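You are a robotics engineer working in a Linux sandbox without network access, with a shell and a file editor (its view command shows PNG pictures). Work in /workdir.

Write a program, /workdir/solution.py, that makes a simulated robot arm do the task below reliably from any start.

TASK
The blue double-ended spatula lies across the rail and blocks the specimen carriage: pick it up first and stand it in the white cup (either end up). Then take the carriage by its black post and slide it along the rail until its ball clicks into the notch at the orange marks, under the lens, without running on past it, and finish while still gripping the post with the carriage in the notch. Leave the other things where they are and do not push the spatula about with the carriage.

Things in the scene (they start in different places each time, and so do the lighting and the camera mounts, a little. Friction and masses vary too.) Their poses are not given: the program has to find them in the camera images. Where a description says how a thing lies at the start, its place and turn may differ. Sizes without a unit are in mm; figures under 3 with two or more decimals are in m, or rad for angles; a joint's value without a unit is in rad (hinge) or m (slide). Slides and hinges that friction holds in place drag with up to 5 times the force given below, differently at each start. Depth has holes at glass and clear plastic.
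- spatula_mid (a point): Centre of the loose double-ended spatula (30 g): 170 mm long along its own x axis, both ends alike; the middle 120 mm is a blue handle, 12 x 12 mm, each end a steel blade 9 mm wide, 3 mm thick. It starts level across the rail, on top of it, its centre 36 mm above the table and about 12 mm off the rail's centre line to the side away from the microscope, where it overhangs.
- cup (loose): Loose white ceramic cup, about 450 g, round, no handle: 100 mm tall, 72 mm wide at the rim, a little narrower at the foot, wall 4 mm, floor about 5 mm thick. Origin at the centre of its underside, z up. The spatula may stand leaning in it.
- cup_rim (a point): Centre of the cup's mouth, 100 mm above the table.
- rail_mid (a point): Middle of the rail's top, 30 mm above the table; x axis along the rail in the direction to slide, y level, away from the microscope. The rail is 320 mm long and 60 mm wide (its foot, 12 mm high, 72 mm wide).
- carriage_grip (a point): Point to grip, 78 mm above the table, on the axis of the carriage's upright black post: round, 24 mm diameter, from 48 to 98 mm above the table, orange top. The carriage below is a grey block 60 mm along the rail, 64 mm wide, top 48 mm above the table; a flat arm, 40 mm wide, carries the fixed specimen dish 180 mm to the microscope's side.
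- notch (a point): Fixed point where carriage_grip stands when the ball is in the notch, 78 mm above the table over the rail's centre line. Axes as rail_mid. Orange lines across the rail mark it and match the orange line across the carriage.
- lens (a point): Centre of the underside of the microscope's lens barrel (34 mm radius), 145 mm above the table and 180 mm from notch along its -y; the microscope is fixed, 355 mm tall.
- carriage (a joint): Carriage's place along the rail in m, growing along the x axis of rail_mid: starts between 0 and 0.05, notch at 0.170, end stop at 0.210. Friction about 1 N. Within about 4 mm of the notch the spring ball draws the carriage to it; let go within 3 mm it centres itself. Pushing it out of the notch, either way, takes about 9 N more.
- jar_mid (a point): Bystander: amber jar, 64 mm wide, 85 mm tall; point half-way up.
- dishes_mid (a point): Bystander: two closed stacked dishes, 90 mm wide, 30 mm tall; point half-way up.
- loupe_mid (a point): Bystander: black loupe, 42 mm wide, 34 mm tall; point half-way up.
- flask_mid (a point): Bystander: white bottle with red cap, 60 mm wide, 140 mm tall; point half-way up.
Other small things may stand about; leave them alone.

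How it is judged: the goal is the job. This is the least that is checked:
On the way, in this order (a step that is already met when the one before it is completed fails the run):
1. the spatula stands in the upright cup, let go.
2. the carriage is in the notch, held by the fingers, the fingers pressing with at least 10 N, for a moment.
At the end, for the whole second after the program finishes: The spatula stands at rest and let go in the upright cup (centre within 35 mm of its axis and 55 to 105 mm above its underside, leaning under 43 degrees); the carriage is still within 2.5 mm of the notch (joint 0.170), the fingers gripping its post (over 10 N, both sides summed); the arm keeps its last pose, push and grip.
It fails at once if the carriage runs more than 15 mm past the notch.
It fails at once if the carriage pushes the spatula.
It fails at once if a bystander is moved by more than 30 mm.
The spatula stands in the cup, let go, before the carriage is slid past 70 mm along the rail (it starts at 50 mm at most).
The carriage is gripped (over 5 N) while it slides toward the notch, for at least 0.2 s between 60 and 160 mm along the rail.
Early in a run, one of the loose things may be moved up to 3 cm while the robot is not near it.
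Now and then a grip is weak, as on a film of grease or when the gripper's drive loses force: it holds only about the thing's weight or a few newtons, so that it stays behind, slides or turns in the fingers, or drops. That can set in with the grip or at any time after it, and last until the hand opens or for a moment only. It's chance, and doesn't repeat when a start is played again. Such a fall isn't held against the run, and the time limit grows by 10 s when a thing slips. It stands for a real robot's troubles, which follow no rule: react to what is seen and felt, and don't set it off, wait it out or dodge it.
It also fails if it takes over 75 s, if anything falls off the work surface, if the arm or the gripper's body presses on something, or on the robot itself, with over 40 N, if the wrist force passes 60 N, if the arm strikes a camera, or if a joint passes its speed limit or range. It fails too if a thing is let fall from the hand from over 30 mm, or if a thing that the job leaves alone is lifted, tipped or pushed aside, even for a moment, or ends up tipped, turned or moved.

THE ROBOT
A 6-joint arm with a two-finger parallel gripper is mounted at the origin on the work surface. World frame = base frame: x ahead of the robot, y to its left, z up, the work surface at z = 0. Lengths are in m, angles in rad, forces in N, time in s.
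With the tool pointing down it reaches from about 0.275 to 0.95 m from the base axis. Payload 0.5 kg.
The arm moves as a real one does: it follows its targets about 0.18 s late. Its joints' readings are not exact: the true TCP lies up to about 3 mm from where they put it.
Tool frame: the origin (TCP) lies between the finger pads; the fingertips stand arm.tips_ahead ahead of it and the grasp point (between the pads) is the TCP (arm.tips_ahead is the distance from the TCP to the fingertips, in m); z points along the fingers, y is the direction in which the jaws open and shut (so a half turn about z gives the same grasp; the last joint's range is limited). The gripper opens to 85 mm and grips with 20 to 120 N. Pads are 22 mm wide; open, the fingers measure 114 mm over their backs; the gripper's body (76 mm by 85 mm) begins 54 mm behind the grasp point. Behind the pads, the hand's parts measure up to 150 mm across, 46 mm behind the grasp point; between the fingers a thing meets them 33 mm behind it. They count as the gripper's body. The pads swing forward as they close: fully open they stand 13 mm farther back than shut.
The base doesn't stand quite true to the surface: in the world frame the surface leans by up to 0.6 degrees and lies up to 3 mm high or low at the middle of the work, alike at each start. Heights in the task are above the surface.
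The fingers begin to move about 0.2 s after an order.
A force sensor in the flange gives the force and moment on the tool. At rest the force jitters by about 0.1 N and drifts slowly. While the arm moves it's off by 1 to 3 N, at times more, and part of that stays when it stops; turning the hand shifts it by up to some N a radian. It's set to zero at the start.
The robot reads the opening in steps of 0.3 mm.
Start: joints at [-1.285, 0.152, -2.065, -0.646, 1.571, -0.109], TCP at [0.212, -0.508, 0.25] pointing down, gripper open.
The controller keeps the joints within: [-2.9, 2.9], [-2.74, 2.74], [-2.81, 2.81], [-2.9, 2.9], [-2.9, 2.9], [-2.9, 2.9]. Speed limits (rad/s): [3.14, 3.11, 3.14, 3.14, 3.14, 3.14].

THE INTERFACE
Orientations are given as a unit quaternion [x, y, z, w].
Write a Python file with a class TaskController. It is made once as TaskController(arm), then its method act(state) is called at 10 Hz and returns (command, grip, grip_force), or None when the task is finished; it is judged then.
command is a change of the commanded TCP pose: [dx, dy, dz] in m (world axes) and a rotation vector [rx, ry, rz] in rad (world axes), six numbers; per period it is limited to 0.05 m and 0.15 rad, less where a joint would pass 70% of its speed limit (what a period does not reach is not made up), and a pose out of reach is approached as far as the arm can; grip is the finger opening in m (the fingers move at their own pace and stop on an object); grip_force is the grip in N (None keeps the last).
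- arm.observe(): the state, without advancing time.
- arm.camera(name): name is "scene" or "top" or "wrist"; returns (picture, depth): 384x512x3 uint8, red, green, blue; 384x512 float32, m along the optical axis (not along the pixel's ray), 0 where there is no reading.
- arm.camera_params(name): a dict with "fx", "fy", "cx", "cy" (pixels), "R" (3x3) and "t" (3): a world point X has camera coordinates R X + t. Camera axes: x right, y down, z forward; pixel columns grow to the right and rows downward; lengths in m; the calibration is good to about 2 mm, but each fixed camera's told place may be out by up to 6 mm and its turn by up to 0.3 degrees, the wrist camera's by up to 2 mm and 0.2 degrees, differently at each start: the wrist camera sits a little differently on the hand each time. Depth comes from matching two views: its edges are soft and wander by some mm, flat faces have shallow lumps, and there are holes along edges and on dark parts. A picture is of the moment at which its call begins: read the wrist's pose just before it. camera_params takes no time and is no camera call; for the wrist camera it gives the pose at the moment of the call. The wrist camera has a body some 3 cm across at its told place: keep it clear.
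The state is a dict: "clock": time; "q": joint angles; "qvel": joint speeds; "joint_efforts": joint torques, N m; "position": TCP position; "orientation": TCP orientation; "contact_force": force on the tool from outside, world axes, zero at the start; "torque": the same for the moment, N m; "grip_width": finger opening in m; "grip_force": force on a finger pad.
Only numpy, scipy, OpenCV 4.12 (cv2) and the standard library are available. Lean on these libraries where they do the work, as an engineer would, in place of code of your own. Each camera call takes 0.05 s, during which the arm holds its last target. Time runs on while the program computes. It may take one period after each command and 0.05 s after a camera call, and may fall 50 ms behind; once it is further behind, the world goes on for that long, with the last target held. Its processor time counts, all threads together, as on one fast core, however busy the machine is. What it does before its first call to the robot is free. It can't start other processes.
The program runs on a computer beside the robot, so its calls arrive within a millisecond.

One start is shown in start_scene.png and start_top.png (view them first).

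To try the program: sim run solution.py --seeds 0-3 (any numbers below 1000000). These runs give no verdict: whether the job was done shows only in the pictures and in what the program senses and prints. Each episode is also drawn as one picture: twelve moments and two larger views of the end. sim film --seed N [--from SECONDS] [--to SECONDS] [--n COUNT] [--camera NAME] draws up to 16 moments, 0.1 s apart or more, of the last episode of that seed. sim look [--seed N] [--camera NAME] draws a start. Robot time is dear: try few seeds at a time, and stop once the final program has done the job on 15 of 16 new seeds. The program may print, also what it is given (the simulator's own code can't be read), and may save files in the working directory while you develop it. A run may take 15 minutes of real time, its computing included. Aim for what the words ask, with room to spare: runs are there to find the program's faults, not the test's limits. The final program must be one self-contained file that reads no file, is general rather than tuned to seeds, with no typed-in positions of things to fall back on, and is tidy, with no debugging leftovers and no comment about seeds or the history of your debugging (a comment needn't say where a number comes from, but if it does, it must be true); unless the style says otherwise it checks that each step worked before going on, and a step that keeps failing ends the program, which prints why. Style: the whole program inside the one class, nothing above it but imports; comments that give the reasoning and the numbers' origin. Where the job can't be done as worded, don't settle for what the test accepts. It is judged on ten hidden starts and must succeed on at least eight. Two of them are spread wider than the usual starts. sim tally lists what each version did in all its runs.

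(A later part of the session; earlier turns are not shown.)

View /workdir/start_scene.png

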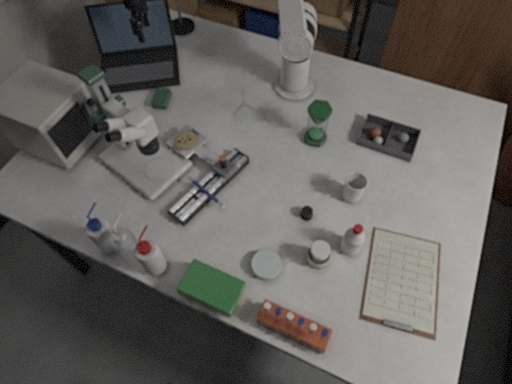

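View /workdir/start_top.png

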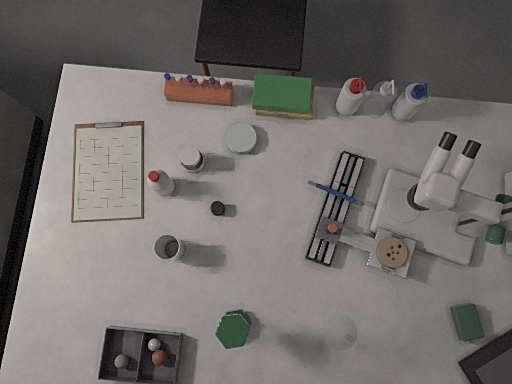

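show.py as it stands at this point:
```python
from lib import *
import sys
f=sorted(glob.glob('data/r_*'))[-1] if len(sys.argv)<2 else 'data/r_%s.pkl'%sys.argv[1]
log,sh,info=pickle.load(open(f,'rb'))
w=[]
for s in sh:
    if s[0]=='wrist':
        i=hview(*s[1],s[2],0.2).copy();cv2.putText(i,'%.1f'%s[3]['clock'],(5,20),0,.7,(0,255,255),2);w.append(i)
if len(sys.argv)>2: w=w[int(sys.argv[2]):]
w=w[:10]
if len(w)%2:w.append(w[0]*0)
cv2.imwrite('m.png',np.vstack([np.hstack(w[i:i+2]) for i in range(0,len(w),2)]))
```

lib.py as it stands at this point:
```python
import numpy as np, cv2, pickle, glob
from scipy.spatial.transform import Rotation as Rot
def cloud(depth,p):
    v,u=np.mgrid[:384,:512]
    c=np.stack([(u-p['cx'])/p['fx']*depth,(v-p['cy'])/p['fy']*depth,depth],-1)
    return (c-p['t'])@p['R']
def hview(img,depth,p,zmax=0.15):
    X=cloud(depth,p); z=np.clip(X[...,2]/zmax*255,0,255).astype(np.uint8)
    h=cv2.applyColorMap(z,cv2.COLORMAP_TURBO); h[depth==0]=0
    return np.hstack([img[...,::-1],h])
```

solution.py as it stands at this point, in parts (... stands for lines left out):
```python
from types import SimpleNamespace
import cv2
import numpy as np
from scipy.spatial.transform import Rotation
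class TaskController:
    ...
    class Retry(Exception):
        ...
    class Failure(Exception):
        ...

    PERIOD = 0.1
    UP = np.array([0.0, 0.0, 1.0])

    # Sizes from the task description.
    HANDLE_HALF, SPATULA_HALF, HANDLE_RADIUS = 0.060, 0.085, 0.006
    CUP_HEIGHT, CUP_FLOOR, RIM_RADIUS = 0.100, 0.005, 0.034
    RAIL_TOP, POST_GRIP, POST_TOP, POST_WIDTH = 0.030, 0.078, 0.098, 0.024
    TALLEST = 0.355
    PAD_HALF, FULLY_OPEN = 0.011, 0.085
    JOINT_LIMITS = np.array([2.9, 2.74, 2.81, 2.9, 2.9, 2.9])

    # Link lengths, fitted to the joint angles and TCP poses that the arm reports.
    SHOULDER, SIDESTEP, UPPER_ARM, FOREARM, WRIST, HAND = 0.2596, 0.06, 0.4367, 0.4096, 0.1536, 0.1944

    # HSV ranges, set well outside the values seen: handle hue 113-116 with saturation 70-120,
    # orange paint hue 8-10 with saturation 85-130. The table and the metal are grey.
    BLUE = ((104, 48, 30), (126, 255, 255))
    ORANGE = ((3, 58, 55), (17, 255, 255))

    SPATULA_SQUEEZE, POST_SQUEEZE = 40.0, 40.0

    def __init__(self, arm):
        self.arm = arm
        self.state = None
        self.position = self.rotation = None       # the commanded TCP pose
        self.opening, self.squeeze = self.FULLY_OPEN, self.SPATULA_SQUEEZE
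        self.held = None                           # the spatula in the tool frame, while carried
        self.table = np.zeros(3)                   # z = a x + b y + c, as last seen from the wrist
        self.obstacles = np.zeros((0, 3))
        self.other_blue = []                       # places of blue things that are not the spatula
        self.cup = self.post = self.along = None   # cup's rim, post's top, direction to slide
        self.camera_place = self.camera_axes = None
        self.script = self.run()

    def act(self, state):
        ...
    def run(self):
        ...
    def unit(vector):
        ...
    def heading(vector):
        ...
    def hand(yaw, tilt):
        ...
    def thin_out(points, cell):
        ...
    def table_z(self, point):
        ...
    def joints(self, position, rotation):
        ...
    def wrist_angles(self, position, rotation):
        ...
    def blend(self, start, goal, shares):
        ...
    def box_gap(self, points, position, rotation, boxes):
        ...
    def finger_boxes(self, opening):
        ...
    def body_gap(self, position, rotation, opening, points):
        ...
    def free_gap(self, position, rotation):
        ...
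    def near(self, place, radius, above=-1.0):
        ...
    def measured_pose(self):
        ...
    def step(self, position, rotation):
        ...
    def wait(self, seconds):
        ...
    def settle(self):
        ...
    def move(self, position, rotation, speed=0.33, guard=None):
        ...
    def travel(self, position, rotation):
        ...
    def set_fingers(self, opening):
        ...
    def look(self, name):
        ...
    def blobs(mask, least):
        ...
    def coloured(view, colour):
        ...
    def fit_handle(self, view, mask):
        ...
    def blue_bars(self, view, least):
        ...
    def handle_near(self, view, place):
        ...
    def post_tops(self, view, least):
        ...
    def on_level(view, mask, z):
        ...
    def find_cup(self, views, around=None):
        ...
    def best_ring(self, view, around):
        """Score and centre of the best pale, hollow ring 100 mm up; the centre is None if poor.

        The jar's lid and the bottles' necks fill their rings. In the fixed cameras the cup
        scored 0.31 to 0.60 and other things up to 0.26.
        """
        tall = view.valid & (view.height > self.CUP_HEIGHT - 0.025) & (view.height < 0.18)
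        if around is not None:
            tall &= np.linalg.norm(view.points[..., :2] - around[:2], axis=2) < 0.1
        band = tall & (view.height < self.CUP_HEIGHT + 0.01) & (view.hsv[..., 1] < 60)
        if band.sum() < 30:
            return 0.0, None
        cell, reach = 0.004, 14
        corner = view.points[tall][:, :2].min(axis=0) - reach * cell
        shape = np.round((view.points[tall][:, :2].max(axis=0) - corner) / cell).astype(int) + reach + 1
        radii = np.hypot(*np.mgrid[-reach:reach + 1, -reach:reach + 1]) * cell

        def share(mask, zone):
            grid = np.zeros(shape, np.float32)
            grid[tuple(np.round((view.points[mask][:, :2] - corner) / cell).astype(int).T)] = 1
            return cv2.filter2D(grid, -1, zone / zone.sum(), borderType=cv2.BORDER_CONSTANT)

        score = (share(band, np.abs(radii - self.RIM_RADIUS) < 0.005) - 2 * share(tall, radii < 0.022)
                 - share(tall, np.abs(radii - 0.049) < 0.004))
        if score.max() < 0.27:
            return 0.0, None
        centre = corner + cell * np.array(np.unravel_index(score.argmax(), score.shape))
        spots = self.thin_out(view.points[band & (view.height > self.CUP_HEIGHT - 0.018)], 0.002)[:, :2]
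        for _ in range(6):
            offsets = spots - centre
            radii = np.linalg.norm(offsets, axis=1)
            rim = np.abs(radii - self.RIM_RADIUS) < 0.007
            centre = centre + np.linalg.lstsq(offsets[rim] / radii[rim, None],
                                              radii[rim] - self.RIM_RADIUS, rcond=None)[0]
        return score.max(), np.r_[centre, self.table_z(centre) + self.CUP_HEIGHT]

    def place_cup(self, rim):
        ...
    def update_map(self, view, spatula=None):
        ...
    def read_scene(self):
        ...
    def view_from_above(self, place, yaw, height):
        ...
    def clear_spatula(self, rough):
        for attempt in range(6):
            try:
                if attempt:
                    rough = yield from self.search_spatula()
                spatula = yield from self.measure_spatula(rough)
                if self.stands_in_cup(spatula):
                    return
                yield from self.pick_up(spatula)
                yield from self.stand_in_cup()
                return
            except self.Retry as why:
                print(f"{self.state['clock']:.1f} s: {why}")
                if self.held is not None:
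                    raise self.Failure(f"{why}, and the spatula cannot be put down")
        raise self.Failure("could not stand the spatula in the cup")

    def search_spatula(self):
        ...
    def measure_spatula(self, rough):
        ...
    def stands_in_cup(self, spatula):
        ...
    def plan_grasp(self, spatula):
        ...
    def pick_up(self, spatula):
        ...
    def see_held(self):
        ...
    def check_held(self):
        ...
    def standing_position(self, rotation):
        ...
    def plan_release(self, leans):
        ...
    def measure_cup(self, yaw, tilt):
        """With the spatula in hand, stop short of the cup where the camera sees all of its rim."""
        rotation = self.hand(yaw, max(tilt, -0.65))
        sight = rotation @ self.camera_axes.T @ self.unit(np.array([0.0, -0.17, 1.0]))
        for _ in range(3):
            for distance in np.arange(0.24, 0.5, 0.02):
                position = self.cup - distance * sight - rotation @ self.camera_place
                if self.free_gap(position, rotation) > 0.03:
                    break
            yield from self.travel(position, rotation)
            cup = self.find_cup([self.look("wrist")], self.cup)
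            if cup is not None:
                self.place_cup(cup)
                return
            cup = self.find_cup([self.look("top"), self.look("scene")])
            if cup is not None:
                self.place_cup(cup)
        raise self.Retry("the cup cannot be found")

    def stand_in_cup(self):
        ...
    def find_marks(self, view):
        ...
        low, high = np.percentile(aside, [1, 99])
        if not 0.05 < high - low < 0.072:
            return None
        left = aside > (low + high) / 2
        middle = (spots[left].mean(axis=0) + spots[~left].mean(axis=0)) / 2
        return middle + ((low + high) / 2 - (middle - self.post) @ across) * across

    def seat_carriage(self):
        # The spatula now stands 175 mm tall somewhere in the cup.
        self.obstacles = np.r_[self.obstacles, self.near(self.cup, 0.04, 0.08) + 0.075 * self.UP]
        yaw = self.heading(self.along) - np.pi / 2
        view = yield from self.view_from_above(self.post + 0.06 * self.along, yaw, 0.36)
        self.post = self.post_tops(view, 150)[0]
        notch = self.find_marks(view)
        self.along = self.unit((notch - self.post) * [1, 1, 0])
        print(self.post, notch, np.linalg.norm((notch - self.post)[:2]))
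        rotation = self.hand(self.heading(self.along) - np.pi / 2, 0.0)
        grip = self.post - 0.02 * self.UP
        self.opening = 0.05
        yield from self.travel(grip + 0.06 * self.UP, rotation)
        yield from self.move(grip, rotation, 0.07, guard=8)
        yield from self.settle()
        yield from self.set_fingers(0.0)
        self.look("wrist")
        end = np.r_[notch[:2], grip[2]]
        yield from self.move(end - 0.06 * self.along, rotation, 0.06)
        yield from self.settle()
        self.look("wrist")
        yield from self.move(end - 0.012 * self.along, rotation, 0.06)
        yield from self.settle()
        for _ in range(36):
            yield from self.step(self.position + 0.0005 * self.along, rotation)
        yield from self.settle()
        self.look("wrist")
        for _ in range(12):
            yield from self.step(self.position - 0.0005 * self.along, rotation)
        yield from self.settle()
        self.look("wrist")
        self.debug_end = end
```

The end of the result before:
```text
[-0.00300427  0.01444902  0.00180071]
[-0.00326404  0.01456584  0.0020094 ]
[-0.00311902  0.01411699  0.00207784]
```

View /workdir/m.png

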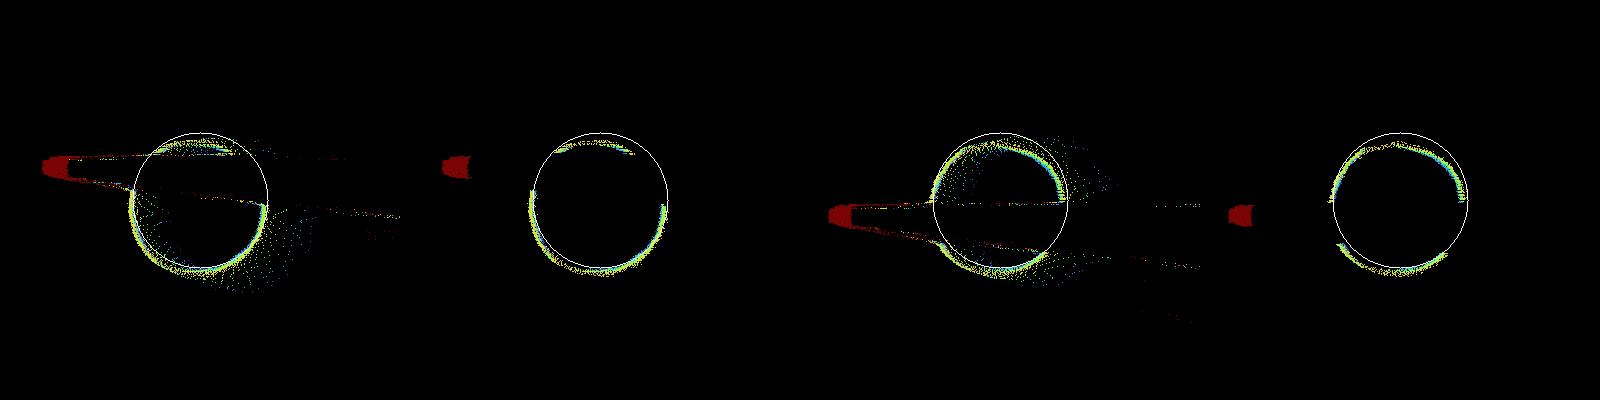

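```bash
cd /workdir; python3 - <<'E'
s=open('solution.py').read()
s=s.replace('''            tall &= np.linalg.norm(view.points[..., :2] - around[:2], axis=2) < 0.1
''','''            # A close look: the rim is pixels wide, so the smeared depth at edges can be left out.
            tall &= np.linalg.norm(view.points[..., :2] - around[:2], axis=2) < 0.1
            tall &= cv2.morphologyEx(view.depth, cv2.MORPH_GRADIENT, np.ones((3, 3))) < 0.012
''')
s=s.replace("np.array([0.0, -0.17, 1.0])","np.array([0.2, -0.15, 1.0])")
s=s.replace('''stop short of the cup where the camera sees all of its rim."""''','''stop short of the cup, where its rim shows beside the spatula."""''')
open('solution.py','w').write(s)
E
cat solution.py wrap.py > dev.py; sim run dev.py --seeds 1; python3 show.py $(ls -t data | head -1 | sed 's/r_//;s/.pkl//') 3
```

View /workdir/m.png

```text
seed 1: ran (28.82 s, 0.12 s of it while the program computed)
  peaks (forces smoothed over 0.04 s; joint_speed as a share of its limit): {'wrist_N': 31.03, 'joint_speed': 0.41}
  printed:
    0.1 cup [0.566 0.291 0.1  ]
       ring score 0.00
    3.4 grasp: c [ 0.598 -0.052  0.034] len 0.118 slant 50 axis [ 0.09 -1.   -0.01] shallow False 0.036 gap 0.024
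    7.2 held (array([ 0.095, -0.002,  0.09 ]), np.float64(49.7)) w 0.0110 f 43.7
    7.2 release [270. -36.]
       ring score 0.58
    9.3 cup [0.595 0.28  0.104]
    9.3 held (array([ 0.094, -0.003,  0.088]), np.float64(50.0)) w 0.0110 f 43.6
    9.3 release [270. -36.]
    10.8 held (array([ 0.095, -0.003,  0.088]), np.float64(50.1)) w 0.0110 f 43.6
    14.9 stands True lean 27 top 0.035 cross 0.028
    [ 0.5000449  -0.07647028  0.09692409] [ 0.6429866  -0.059449    0.02892561] 0.14395156949060683
    end 27.5 216938252
seed 1 drawn, picture: /workdir/pics/film_13_1.png
1 run
```

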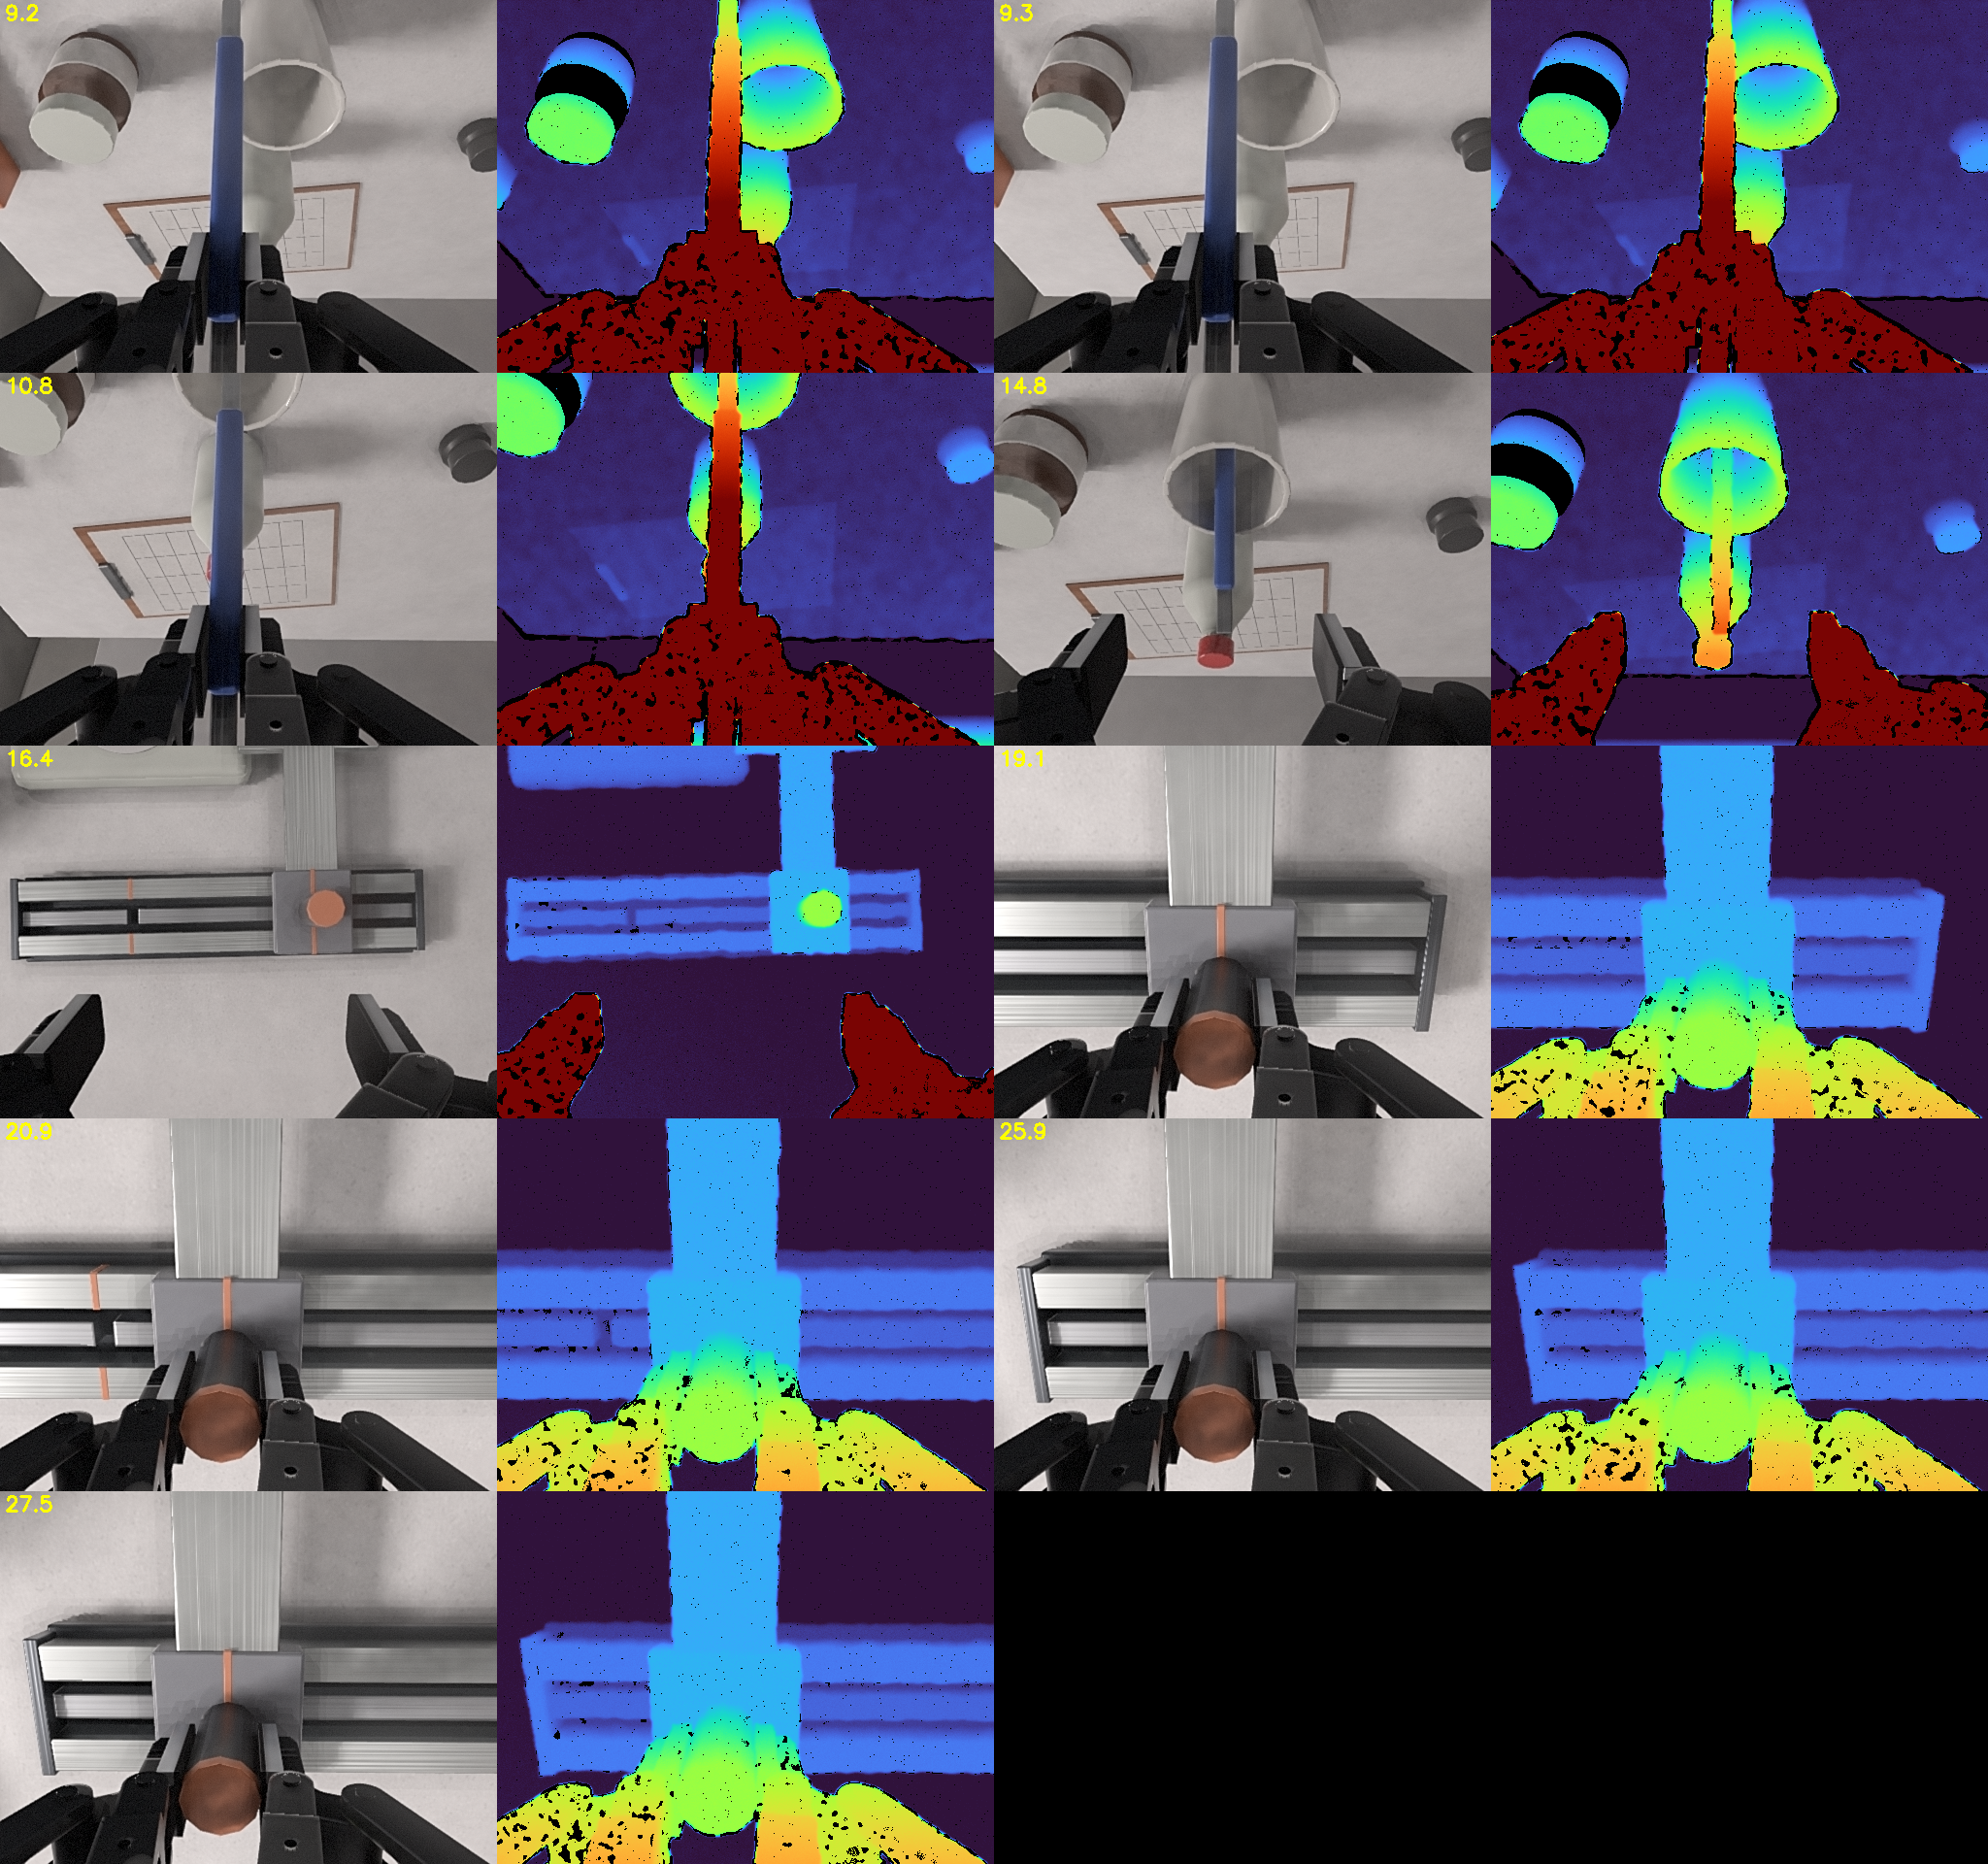

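```bash
cd /workdir; cat > ft.py <<'E'
from lib import *
import sys
f=sorted(glob.glob('data/r_*'))[-1] if len(sys.argv)<2 else 'data/r_%s.pkl'%sys.argv[1]
log,sh,info=pickle.load(open(f,'rb'))
u=info['along'];B=np.array([u,np.cross([0,0,1],u),[0,0,1]]);e=info['end']
t0=float(sys.argv[2]) if len(sys.argv)>2 else 17.5
for st,p,o in log:
    if st['clock']>t0: print('%.1f'%st['clock'],'cmd',(B@(p-e)*1e3).round(1),'pos',(B@(st['position']-e)*1e3).round(1),'F',(B@st['contact_force']).round(1),'w %.1f f %.1f'%(st['grip_width']*1e3,st['grip_force']))
E
python3 ft.py
```

```text
17.5 cmd [-144.    -0.    52.4] pos [-143.3   -0.3   61.7] F [-1.  -0.6  0.5] w 50.1 f 0.0
17.6 cmd [-144.    -0.    44.4] pos [-143.3   -0.4   60.4] F [-1.7 -0.2  0.6] w 50.1 f 0.0
17.7 cmd [-144.   -0.   35.] pos [-143.3   -0.5   56.7] F [-1.1  0.6  0.6] w 50.1 f 0.0
17.8 cmd [-144.   -0.   25.] pos [-143.5   -0.5   50.1] F [-1.2 -0.2  0.3] w 50.1 f 0.0
17.9 cmd [-144.    -0.    15.6] pos [-143.7   -0.5   41.2] F [-1.2 -0.3  0.4] w 50.1 f 0.0
18.0 cmd [-144.    -0.     7.6] pos [-143.9   -0.4   31.5] F [-1.1 -0.3  0.1] w 50.1 f 0.0
18.1 cmd [-144.    -0.     2.1] pos [-144.    -0.4   21.8] F [-1.2 -0.7  0.5] w 50.1 f 0.0
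18.2 cmd [-144.   -0.    0.] pos [-144.1   -0.4   13.1] F [-1.8 -0.7  0.6] w 50.1 f 0.0
18.3 cmd [-144.   -0.    0.] pos [-144.2   -0.4    6.2] F [-1.3 -0.4  0.2] w 50.1 f 0.0
18.4 cmd [-144.   -0.    0.] pos [-144.2   -0.4    2.2] F [-1.7 -0.3  0.3] w 50.1 f 0.0
18.5 cmd [-144.   -0.    0.] pos [-144.    -0.4    1.1] F [-1.6 -0.3  0.5] w 50.1 f 0.0
18.6 cmd [-144.   -0.    0.] pos [-143.8   -0.6    1.2] F [-1.6 -0.8 -0. ] w 50.1 f 0.0
18.7 cmd [-144.   -0.    0.] pos [-143.7   -0.6    1.3] F [-1.7 -0.5  0.1] w 50.1 f 0.0
18.8 cmd [-144.   -0.    0.] pos [-143.6   -0.6    1.3] F [-1.3 -0.7  0.5] w 50.1 f 0.0
18.9 cmd [-144.   -0.    0.] pos [-143.7   -0.6    1. ] F [-1.3 -0.6  0.2] w 36.8 f 0.0
19.0 cmd [-144.   -0.    0.] pos [-144.1   -0.5    0.7] F [-3.  -0.7  1.9] w 23.3 f 42.0
19.1 cmd [-142.7    0.     0. ] pos [-144.1   -0.5    0.7] F [-4.1 -0.5  3.2] w 23.3 f 42.3
19.3 cmd [-139.3   -0.     0. ] pos [-144.1   -0.5    0.7] F [-3.7 -0.5  3.2] w 23.3 f 42.3
19.4 cmd [-134.    0.    0.] pos [-144.1   -0.5    0.7] F [-7.4  1.1 13.3] w 23.3 f 43.0
19.5 cmd [-127.3    0.     0. ] pos [-143.1   -0.5    0.7] F [-8.   5.3 14.5] w 23.3 f 43.4
19.6 cmd [-119.5   -0.     0. ] pos [-139.4   -0.5    0.7] F [-7.9  8.9 17.3] w 23.3 f 43.6
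19.7 cmd [-110.9    0.     0. ] pos [-133.8   -0.5    0.7] F [-9.2  9.  18.1] w 23.3 f 43.6
19.8 cmd [-102.    0.    0.] pos [-126.7   -0.4    0.7] F [-7.6  8.6 17.5] w 23.3 f 43.7
19.9 cmd [-93.   0.   0.] pos [-118.7   -0.3    0.7] F [-7.7 10.1 17.8] w 23.3 f 43.7
20.0 cmd [-84.5  -0.    0. ] pos [-110.    -0.2    0.8] F [-8.8 10.3 18. ] w 23.3 f 43.7
20.1 cmd [-76.6  -0.    0. ] pos [-1.011e+02 -1.000e-01  8.000e-01] F [-9.  10.8 18.2] w 23.3 f 43.7
20.2 cmd [-69.9  -0.    0. ] pos [-92.3  -0.    0.8] F [-8.4 11.7 18.7] w 23.3 f 43.7
20.3 cmd [-64.7  -0.    0. ] pos [-84.    0.    0.8] F [-7.7 12.2 18. ] w 23.3 f 43.7
20.4 cmd [-61.2  -0.    0. ] pos [-76.5   0.1   0.9] F [-7.8 11.1 18. ] w 23.3 f 43.7
20.5 cmd [-60.  -0.   0.] pos [-70.3   0.2   0.9] F [-7.5 11.5 17.2] w 23.3 f 43.7
20.6 cmd [-60.  -0.   0.] pos [-65.7   0.2   0.9] F [-7.8 11.4 17.4] w 23.3 f 43.6
20.7 cmd [-60.  -0.   0.] pos [-63.    0.3   0.9] F [-7.5 11.4 17.7] w 23.3 f 43.6
20.8 cmd [-60.  -0.   0.] pos [-61.9   0.3   0.9] F [-7.7 11.5 17.5] w 23.3 f 43.6
20.9 cmd [-57.9   0.    0. ] pos [-61.7   0.3   0.9] F [-7.9 11.1 16.8] w 23.3 f 43.6
21.0 cmd [-52.5  -0.    0. ] pos [-61.6   0.3   0.9] F [-7.9 11.1 17. ] w 23.3 f 43.6
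21.1 cmd [-44.8  -0.    0. ] pos [-60.5   0.3   0.9] F [-8.2 11.4 17.1] w 23.3 f 43.6
21.2 cmd [-36.   0.   0.] pos [-57.1   0.3   0.9] F [-8.7 11.5 16.2] w 23.3 f 43.6
21.3 cmd [-27.2   0.    0. ] pos [-51.1   0.4   0.9] F [-8.4 11.9 16.9] w 23.3 f 43.6
21.4 cmd [-19.5   0.    0. ] pos [-43.3   0.4   1. ] F [-8.  12.3 17.6] w 23.3 f 43.6
21.5 cmd [-14.1   0.    0. ] pos [-34.6   0.5   1. ] F [-8.4 12.7 17.3] w 23.3 f 43.6
21.6 cmd [-12.   0.   0.] pos [-26.4   0.6   1. ] F [-8.4 12.2 16.8] w 23.3 f 43.6
21.7 cmd [-12.   0.   0.] pos [-19.7   0.7   1. ] F [-7.8 12.1 18.2] w 23.3 f 43.6
21.8 cmd [-12.   0.   0.] pos [-15.4   0.7   1. ] F [-7.2 13.1 17.8] w 23.3 f 43.6
21.9 cmd [-12.   0.   0.] pos [-13.7   0.7   1.1] F [-7.8 12.4 16.6] w 23.3 f 43.6
22.0 cmd [-11.5   0.    0. ] pos [-13.4   0.8   1. ] F [-8.  12.6 16.7] w 23.3 f 43.6
22.1 cmd [-11.   0.   0.] pos [-13.3   0.8   1. ] F [-8.  12.6 16.3] w 23.3 f 43.6
22.2 cmd [-10.5   0.    0. ] pos [-13.1   0.8   1. ] F [-7.4 12.3 16.5] w 23.3 f 43.6
22.3 cmd [-10.   0.   0.] pos [-12.6   0.8   1. ] F [-7.8 13.  15.9] w 23.3 f 43.6
22.4 cmd [-9.5  0.   0. ] pos [-12.1   0.7   1.1] F [-7.6 12.7 16.1] w 23.3 f 43.6
22.5 cmd [-9.  0.  0.] pos [-11.6   0.8   1.1] F [-8.  12.4 16.7] w 23.3 f 43.6
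22.6 cmd [-8.5  0.   0. ] pos [-11.1   0.8   1. ] F [-8.2 12.6 16.7] w 23.3 f 43.6
22.7 cmd [-8.  0.  0.] pos [-10.6   0.8   1.1] F [-7.3 12.7 16.5] w 23.3 f 43.6
22.8 cmd [-7.5  0.   0. ] pos [-10.1   0.8   1. ] F [-7.4 12.7 16.5] w 23.3 f 43.6
22.9 cmd [-7.  0.  0.] pos [-9.6  0.8  1.1] F [-7.3 12.7 16.7] w 23.3 f 43.6
23.0 cmd [-6.5  0.   0. ] pos [-9.1  0.8  1.1] F [-7.8 12.9 16.8] w 23.3 f 43.6
23.1 cmd [-6.  0.  0.] pos [-8.6  0.8  1.1] F [-7.6 13.  16.4] w 23.3 f 43.6
23.2 cmd [-5.5  0.   0. ] pos [-8.   0.8  1.1] F [-6.6 12.8 16. ] w 23.3 f 43.6
23.3 cmd [-5.  0.  0.] pos [-7.5  0.8  1.1] F [-6.6 12.8 15.4] w 23.3 f 43.5
23.4 cmd [-4.5  0.   0. ] pos [-6.9  0.8  1.1] F [-5.5 12.8 15. ] w 23.3 f 43.3
23.5 cmd [-4.  0.  0.] pos [-6.3  0.8  1.1] F [-4.7 12.5 14.3] w 23.3 f 43.3
23.6 cmd [-3.5  0.   0. ] pos [-5.7  0.8  1.1] F [-3.7 12.  13.7] w 23.3 f 43.2
23.7 cmd [-3.  0.  0.] pos [-5.1  0.9  1.1] F [-3.1 12.2 12.3] w 23.3 f 43.1
23.8 cmd [-2.5  0.   0. ] pos [-4.4  0.8  1.1] F [-1.1 11.5 11.6] w 23.3 f 43.1
23.9 cmd [-2.  0.  0.] pos [-3.9  0.8  1.1] F [-2.6 12.1 12.3] w 23.3 f 43.0
24.0 cmd [-1.5  0.   0. ] pos [-3.7  0.8  1.1] F [-6.5 12.6 15.7] w 23.3 f 43.5
24.1 cmd [-1.  0.  0.] pos [-3.6  0.9  1.1] F [-10.2  12.5  19. ] w 23.3 f 43.8
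24.2 cmd [-0.5  0.   0. ] pos [-3.5  0.9  1.1] F [-13.8  13.4  21.8] w 23.3 f 44.2
24.3 cmd [-0.  0.  0.] pos [-3.4  0.9  1. ] F [-16.5  13.9  24.3] w 23.3 f 44.5
24.4 cmd [0.5 0.  0. ] pos [-3.1  0.9  1.1] F [-15.4  13.3  22.6] w 23.3 f 44.4
24.5 cmd [1. 0. 0.] pos [-2.4  0.9  1.1] F [-13.6  13.4  21.2] w 23.3 f 44.1
24.6 cmd [1.5 0.  0. ] pos [-1.7  0.9  1.1] F [-12.4  13.6  19.7] w 23.3 f 43.9
24.7 cmd [2. 0. 0.] pos [-1.   0.9  1.1] F [-10.6  13.3  19.3] w 23.3 f 43.8
24.8 cmd [2.5 0.  0. ] pos [-0.4  0.9  1.1] F [-9.7 13.2 18.1] w 23.3 f 43.7
24.9 cmd [3. 0. 0.] pos [0.3 0.9 1.1] F [-9.1 13.  17.3] w 23.3 f 43.6
25.0 cmd [3.5 0.  0. ] pos [0.8 0.9 1.1] F [-7.8 12.8 17.1] w 23.3 f 43.6
25.1 cmd [4. 0. 0.] pos [1.4 0.9 1.1] F [-7.8 12.8 16.4] w 23.3 f 43.5
25.2 cmd [4.5 0.  0. ] pos [1.9 0.9 1.1] F [-7.9 12.6 16.6] w 23.3 f 43.5
25.3 cmd [5. 0. 0.] pos [2.5 0.9 1.1] F [-7.  12.6 16.6] w 23.3 f 43.5
25.4 cmd [5.5 0.  0. ] pos [3.  0.9 1.1] F [-7.8 13.1 16.8] w 23.3 f 43.5
25.5 cmd [6. 0. 0.] pos [3.5 1.  1.1] F [-7.5 12.8 16.4] w 23.3 f 43.5
25.6 cmd [6. 0. 0.] pos [4.  0.9 1.1] F [-7.5 12.6 16.3] w 23.3 f 43.5
25.7 cmd [6. 0. 0.] pos [4.5 1.  1.1] F [-7.3 13.  16.5] w 23.3 f 43.5
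25.8 cmd [6. 0. 0.] pos [4.8 0.9 1.1] F [-7.3 12.6 16.5] w 23.3 f 43.5
25.9 cmd [5.5 0.  0. ] pos [4.8 1.  1.1] F [-7.  13.  16.5] w 23.3 f 43.5
26.1 cmd [5. 0. 0.] pos [4.9 0.9 1.1] F [-7.4 12.8 16.6] w 23.3 f 43.5
26.2 cmd [4.5 0.  0. ] pos [4.8 1.  1.1] F [-7.5 13.  16.5] w 23.3 f 43.5
26.3 cmd [4. 0. 0.] pos [4.8 0.9 1.1] F [-7.2 13.  16.7] w 23.3 f 43.5
26.4 cmd [3.5 0.  0. ] pos [4.8 1.  1.1] F [-7.4 12.9 16.3] w 23.3 f 43.5
26.5 cmd [3. 0. 0.] pos [4.8 0.9 1.1] F [-7.4 13.3 16.6] w 23.3 f 43.5
26.6 cmd [2.5 0.  0. ] pos [4.8 1.  1.1] F [-7.5 12.8 16.6] w 23.3 f 43.5
26.7 cmd [2. 0. 0.] pos [4.8 1.  1.1] F [-5.7 12.4 16.6] w 23.3 f 43.5
26.8 cmd [1.5 0.  0. ] pos [4.8 0.9 1.1] F [-3.9 11.8 15.2] w 23.3 f 43.4
26.9 cmd [1. 0. 0.] pos [4.8 0.9 1.1] F [-1.5 11.4 14.5] w 23.3 f 43.4
27.0 cmd [0.5 0.  0. ] pos [4.8 1.  1.1] F [ 1.1 10.7 13. ] w 23.3 f 43.4
27.1 cmd [-0.  0.  0.] pos [4.8 1.  1.1] F [ 3.1 10.4 12.5] w 23.3 f 43.4
27.2 cmd [-0.  0.  0.] pos [4.8 1.  1.1] F [ 4.4  9.5 12.9] w 23.3 f 43.6
27.3 cmd [-0.  0.  0.] pos [4.7 1.  1.1] F [ 4.8  9.2 13.6] w 23.3 f 43.8
27.4 cmd [-0.  0.  0.] pos [4.4 1.  1.1] F [ 4.2  7.4 12.4] w 23.3 f 43.7
27.5 cmd [-0.  0.  0.] pos [4.4 1.  1.1] F [ 4.4  7.4 13.1] w 23.3 f 43.7
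```

```bash
cd /workdir; python3 - <<'E'
s=open('solution.py').read()
a=s.index('    def seat_carriage(self):')
s=s[:a]+'''    def see_carriage(self):
        """With the post in hand: how far the notch still is, going by the carriage's orange line.

        The marks are measured again while they show. Line and marks are then seen through the
        same camera from the same height, so its errors cancel.
        """
        view = self.look("wrist")
        tcp = view.pose[0]
        mask = self.coloured(view, self.ORANGE) & (np.abs(view.height - self.BLOCK_TOP) < 0.005)
        spots = self.on_level(view, mask, self.table_z(tcp) + self.BLOCK_TOP)
        line = spots[(np.abs((spots - tcp) @ self.along) < 0.015)
                     & (np.linalg.norm((spots - tcp)[:, :2], axis=1) < 0.04)]
        if len(line) < 40:
            raise self.Retry("the carriage's line is not seen under the fingers")
        marks = self.find_marks(view)
        if marks is not None:
            self.notch = marks
        return self.notch @ self.along - np.median(line @ self.along)

    def measure_rail(self):
        """Find the post and the notch's marks; the rail runs from one to the other."""
        for height in (0.36, 0.40, 0.33):
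            view = yield from self.view_from_above(self.post + 0.06 * self.along,
                                                   self.heading(self.along) - np.pi / 2, height)
            tops = [top for top in self.post_tops(view, 150) if np.linalg.norm(top - self.post) < 0.07]
            if tops:
                self.post = tops[0]
                self.notch = self.find_marks(view)
                if self.notch is not None:
                    self.along = self.unit((self.notch - self.post) * [1, 1, 0])
                    return
        raise self.Retry("the post and the orange marks are not both seen")

    def reach_post(self):
        """Straddle the post with the jaws along the rail: a pad then pushes it, friction or none."""
        yield from self.measure_rail()
        # 1 mm on, so that closing does not press the carriage against the rail's near end.
        grip = self.post + (self.POST_GRIP - self.POST_TOP) * self.UP + 0.001 * self.along
        end = np.r_[self.notch[:2], grip[2]]
        self.opening, self.squeeze = 0.05, self.POST_SQUEEZE
        points = self.near(end, 0.45, self.POST_TOP + 0.012)

        def room(rotation):
            return min(self.body_gap(place, rotation, 0.05, points) for place in (grip, (grip + end) / 2, end))

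        # The camera is on the microscope's side already; it changes sides only if that is tight.
        rotation, turned = (self.hand(self.heading(self.along) + side * np.pi / 2, 0.0) for side in (-1, 1))
        if room(rotation) < min(0.02, room(turned)):
            rotation = turned
        yield from self.travel(grip + 0.055 * self.UP, rotation)
        if not (yield from self.move(grip, rotation, 0.07, guard=8.0)):
            yield from self.move(grip + 0.055 * self.UP, rotation)
            raise self.Retry("the fingers struck something beside the post")
        yield from self.settle()

    def check_post_grip(self):
        if self.state["grip_force"] < 15 or abs(self.state["grip_width"] - self.POST_WIDTH) > 0.004:
            raise self.Retry("the grip on the post is weak")

    def progress(self):
        return self.state["position"] @ self.along

    def slide(self, goal, rest):
        """Push the carriage until the command stands at `goal` along the rail.

        The rail and the stiff arm disagree by a millimetre or two, at about 10 N each, so the
        hand gives way to forces across the rail: 0.025 mm per N and period, slow enough for the lag.
        """
        start, distance = self.position, goal - self.position @ self.along
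        count = int(max(abs(distance) / 0.06, 0.5) / self.PERIOD)
        t = np.linspace(0, 1, count + 1)[1:]
        give = np.zeros(3)
        for share in np.r_[t * t * (3 - 2 * t), 1, 1, 1]:
            force = self.state["contact_force"] - rest
            drag = force @ self.along
            # Friction is 5 N at most and the notch adds 9 N.
            if abs(drag) > 28:
                raise self.Retry("the carriage is jammed")
            give = np.clip(give + 2.5e-5 * (force - drag * self.along), -0.004, 0.004)
            yield from self.step(start + share * distance * self.along + give, self.rotation)
            self.check_post_grip()

    def creep_into_notch(self, expected):
        """Advance at 4 mm/s until the click is felt near the place where it is expected.

        The ball first pulls the carriage on, then, within a millimetre at the notch's bottom,
        the force swings by 15 N or more to holding it back. A third of that swing is the signal.
        """
        peak = -np.inf
        while self.progress() < expected + 0.003:
            if self.position @ self.along > expected + 0.008:
                raise self.Retry("the carriage is jammed")
            yield from self.step(self.position + 0.0004 * self.along, self.rotation)
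            self.check_post_grip()
            force = self.state["contact_force"] @ self.along
            if self.progress() > expected - 0.004:
                peak = max(peak, force)
                if force < peak - 5.0 and self.progress() > expected - 0.002:
                    # The command is 2 mm ahead; take that back before it forces the ball out.
                    lead = self.position @ self.along - self.progress()
                    yield from self.step(self.position - (lead - 0.0005) * self.along, self.rotation)
                    return
        raise self.Retry("no click was felt at the marks")

    def seat_carriage(self):
        # The spatula now stands up to 175 mm tall somewhere in the cup.
        self.obstacles = np.r_[self.obstacles, self.near(self.cup, 0.04, 0.08) + 0.075 * self.UP]
        at_post = clicked = False
        for _ in range(6):
            try:
                if not at_post:
                    yield from self.reach_post()
                    at_post = True
                rest = np.array(self.state["contact_force"])
                yield from self.set_fingers(0.0)
                self.check_post_grip()
                left = self.see_carriage()
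                if left > 0.065:
                    # The marks are best seen 55 mm short, just before the carriage covers them.
                    yield from self.slide(self.progress() + left - 0.055, rest)
                    yield from self.settle()
                    left = self.see_carriage()
                if not (clicked and abs(left) < 0.0015):
                    expected = self.progress() + left
                    # The command must come back 4 mm before the arm turns round.
                    yield from self.slide(expected - (0.006 if left > 0.007 else 0.012), rest)
                    yield from self.creep_into_notch(expected)
                    clicked = True
                yield from self.wait(0.6)
                if abs(self.see_carriage()) > 0.002:
                    clicked = False
                    raise self.Retry("the carriage has not stayed at the marks")
                yield from self.wait(self.PERIOD)
                self.check_post_grip()
                return
            except self.Retry as why:
                print(f"{self.state['clock']:.1f} s: {why}")
                if at_post:
                    # Stop pushing and open, to take a fresh grip where the carriage now stands.
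                    yield from self.step(self.measured_pose()[0], self.rotation)
                    yield from self.set_fingers(0.04)
        raise self.Failure("could not seat the carriage in the notch")
'''
s=s.replace("RAIL_TOP, POST_GRIP, POST_TOP, POST_WIDTH = 0.030, 0.078, 0.098, 0.024","RAIL_TOP, BLOCK_TOP, POST_GRIP, POST_TOP, POST_WIDTH = 0.030, 0.048, 0.078, 0.098, 0.024")
s=s.replace("SPATULA_SQUEEZE, POST_SQUEEZE = 40.0, 40.0","SPATULA_SQUEEZE, POST_SQUEEZE = 40.0, 35.0")
s=s.replace("""        self.cup = self.post = self.along = None   # cup's rim, post's top, direction to slide
""","""        self.cup = self.post = self.notch = None   # centres of the rim, the post's top, the marks
        self.along = None                          # the direction to slide
""")
s=s.replace('''        for attempt in range(6):
            try:
                if attempt:
                    rough = yield from self.search_spatula()
                spatula = yield from self.measure_spatula(rough)
                if self.stands_in_cup(spatula):
                    return
                yield from self.pick_up(spatula)
                yield from self.stand_in_cup()
''','''        """Get the spatula into the cup. `rough` is where it lies, or None when that is unknown."""
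        for _ in range(6):
            try:
                place, rough = rough or (yield from self.search_spatula()), None
                rough = yield from self.measure_spatula(place)
                if self.stands_in_cup(rough):
                    return
                yield from self.pick_up(rough)
                rough = None
                yield from self.stand_in_cup()
''')
open('solution.py','w').write(s)
E
cat >> wrap.py <<'E'
    def see_carriage(s):
        r=super().see_carriage(); s.debug_end=s.measured_pose()[0]+r*s.along; print(s.t(),'left %.2f'%(r*1e3),'F',s.state['contact_force'].round(1),'grip %.0f'%s.state['grip_force']); return r
    def creep_into_notch(s,e):
        yield from super().creep_into_notch(e); print(s.t(),'click at %.2f'%((s.progress()-e)*1e3))
E
cat solution.py wrap.py > dev.py; sim run dev.py --seeds 7-10
```

```text
seed 7: ran (31.12 s, 0.17 s of it while the program computed)
  peaks (forces smoothed over 0.04 s; joint_speed as a share of its limit): {'wrist_N': 17.31, 'joint_speed': 0.5}
  printed:
    0.1 cup [0.611 0.147 0.1  ]
       ring score 0.00
    4.0 grasp: c [ 0.613 -0.024  0.034] len 0.120 slant 74 axis [-0.51 -0.86 -0.01] shallow False 0.036 gap 0.021
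    8.1 held (array([ 0.121, -0.002,  0.042]), np.float64(73.7)) w 0.0110 f 43.7
    8.1 release [270. -60.]
       ring score 0.77
    9.8 cup [0.604 0.136 0.102]
    9.8 held (array([ 0.123, -0.002,  0.042]), np.float64(73.8)) w 0.0110 f 43.7
    9.8 release [270. -60.]
    11.8 held (array([ 0.122, -0.001,  0.042]), np.float64(73.7)) w 0.0110 f 43.7
    15.8 stands True lean 26 top 0.033 cross 0.027
    23.4 left 133.36 F [-8.1  1.   5.6] grip 38
    25.4 left 55.30 F [-10.2   4.5   2. ] grip 38
    29.1 click at 0.65
    29.7 left -0.59 F [-12.3   7.2 -11.9] grip 37
    end 29.8 217184611
seed 8: ran (36.11 s, 0.26 s of it while the program computed)
  peaks (forces smoothed over 0.04 s; joint_speed as a share of its limit): {'wrist_N': 16.2, 'joint_speed': 0.43}
  printed:
    0.1 cup [0.544 0.236 0.1  ]
       ring score 0.63
    3.8 cup [0.56  0.241 0.102]
    3.8 grasp: c [0.607 0.115 0.035] len 0.119 slant 82 axis [-0.02  1.    0.02] shallow True 0.036 gap 0.038
    11.2 held (array([ 0.123, -0.002,  0.035]), np.float64(81.0)) w 0.0107 f 42.4
    11.2 release [135. -67.]
       ring score 0.73
    13.7 cup [0.554 0.241 0.103]
    13.7 held (array([ 0.123, -0.002,  0.034]), np.float64(81.1)) w 0.0107 f 42.4
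    13.7 release [135. -67.]
    16.0 held (array([ 0.123, -0.002,  0.034]), np.float64(81.2)) w 0.0107 f 42.4
    20.0 stands True lean 28 top 0.033 cross 0.027
    28.1 left 159.71 F [-3.4  1.8  3.1] grip 38
    30.5 left 58.71 F [-7.9  3.1  2.4] grip 39
    34.1 click at -0.23
    34.7 left 0.20 F [-8.7  6.3 -8.6] grip 39
    end 34.8 217184618
seed 9: ran (10.87 s, 0.12 s of it while the program computed)
  peaks (forces smoothed over 0.04 s; joint_speed as a share of its limit): {'wrist_N': 1.54, 'joint_speed': 0.42}
  printed:
    0.1 cup [0.496 0.143 0.1  ]
       ring score 0.32
    3.5 cup [0.527 0.147 0.1  ]
    3.5 grasp: c [0.637 0.002 0.034] len 0.118 slant 50 axis [-0.13 -0.99 -0.01] shallow False 0.036 gap 0.025
    7.5 held (array([ 0.094, -0.   ,  0.089]), np.float64(49.5)) w 0.0110 f 43.8
    7.5 release [247. -35.]
       ring score 0.78
    9.5 cup [0.522 0.144 0.102]
    9.6 held (array([ 0.042, -0.008,  0.044]), np.float64(50.3)) w 0.0110 f 43.7
    9.5 s: the spatula has shifted in the fingers
    9.5 s: there is no room for the hand over the cup
    Stopped at 9.5 s: there is no room for the hand over the cup, and the spatula cannot be put down
    end 9.6 217184564
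seed 10: ran (26.98 s, 0.13 s of it while the program computed)
  peaks (forces smoothed over 0.04 s; joint_speed as a share of its limit): {'wrist_N': 19.2, 'joint_speed': 0.4}
  printed:
    0.1 cup [0.667 0.24  0.1  ]
       ring score 0.00
    3.2 grasp: c [ 0.551 -0.026  0.032] len 0.119 slant 50 axis [ 0.23 -0.97 -0.02] shallow False 0.036 gap 0.030
    7.3 held (array([ 0.091, -0.003,  0.096]), np.float64(47.6)) w 0.0110 f 45.0
    7.3 release [270. -34.]
       ring score 0.74
    9.5 cup [0.671 0.217 0.102]
    9.5 held (array([ 0.089, -0.003,  0.094]), np.float64(48.0)) w 0.0110 f 45.0
    9.5 release [270. -34.]
    11.0 held (array([ 0.09 , -0.003,  0.094]), np.float64(48.1)) w 0.0110 f 45.0
    15.1 stands True lean 26 top 0.035 cross 0.027
    19.3 left 146.09 F [-1.1 -0.   1.8] grip 38
    21.4 left 58.72 F [-6.   0.6  1.4] grip 39
    24.9 click at -0.50
    25.6 left 0.54 F [ -5.   -5.9 -11.2] grip 39
    end 25.7 217184547
seed 7 drawn, picture: /workdir/pics/film_17_7.png
seed 8 drawn, picture: /workdir/pics/film_17_8.png
seed 9 drawn, picture: /workdir/pics/film_17_9.png
seed 10 drawn, picture: /workdir/pics/film_17_10.png
4 run
```

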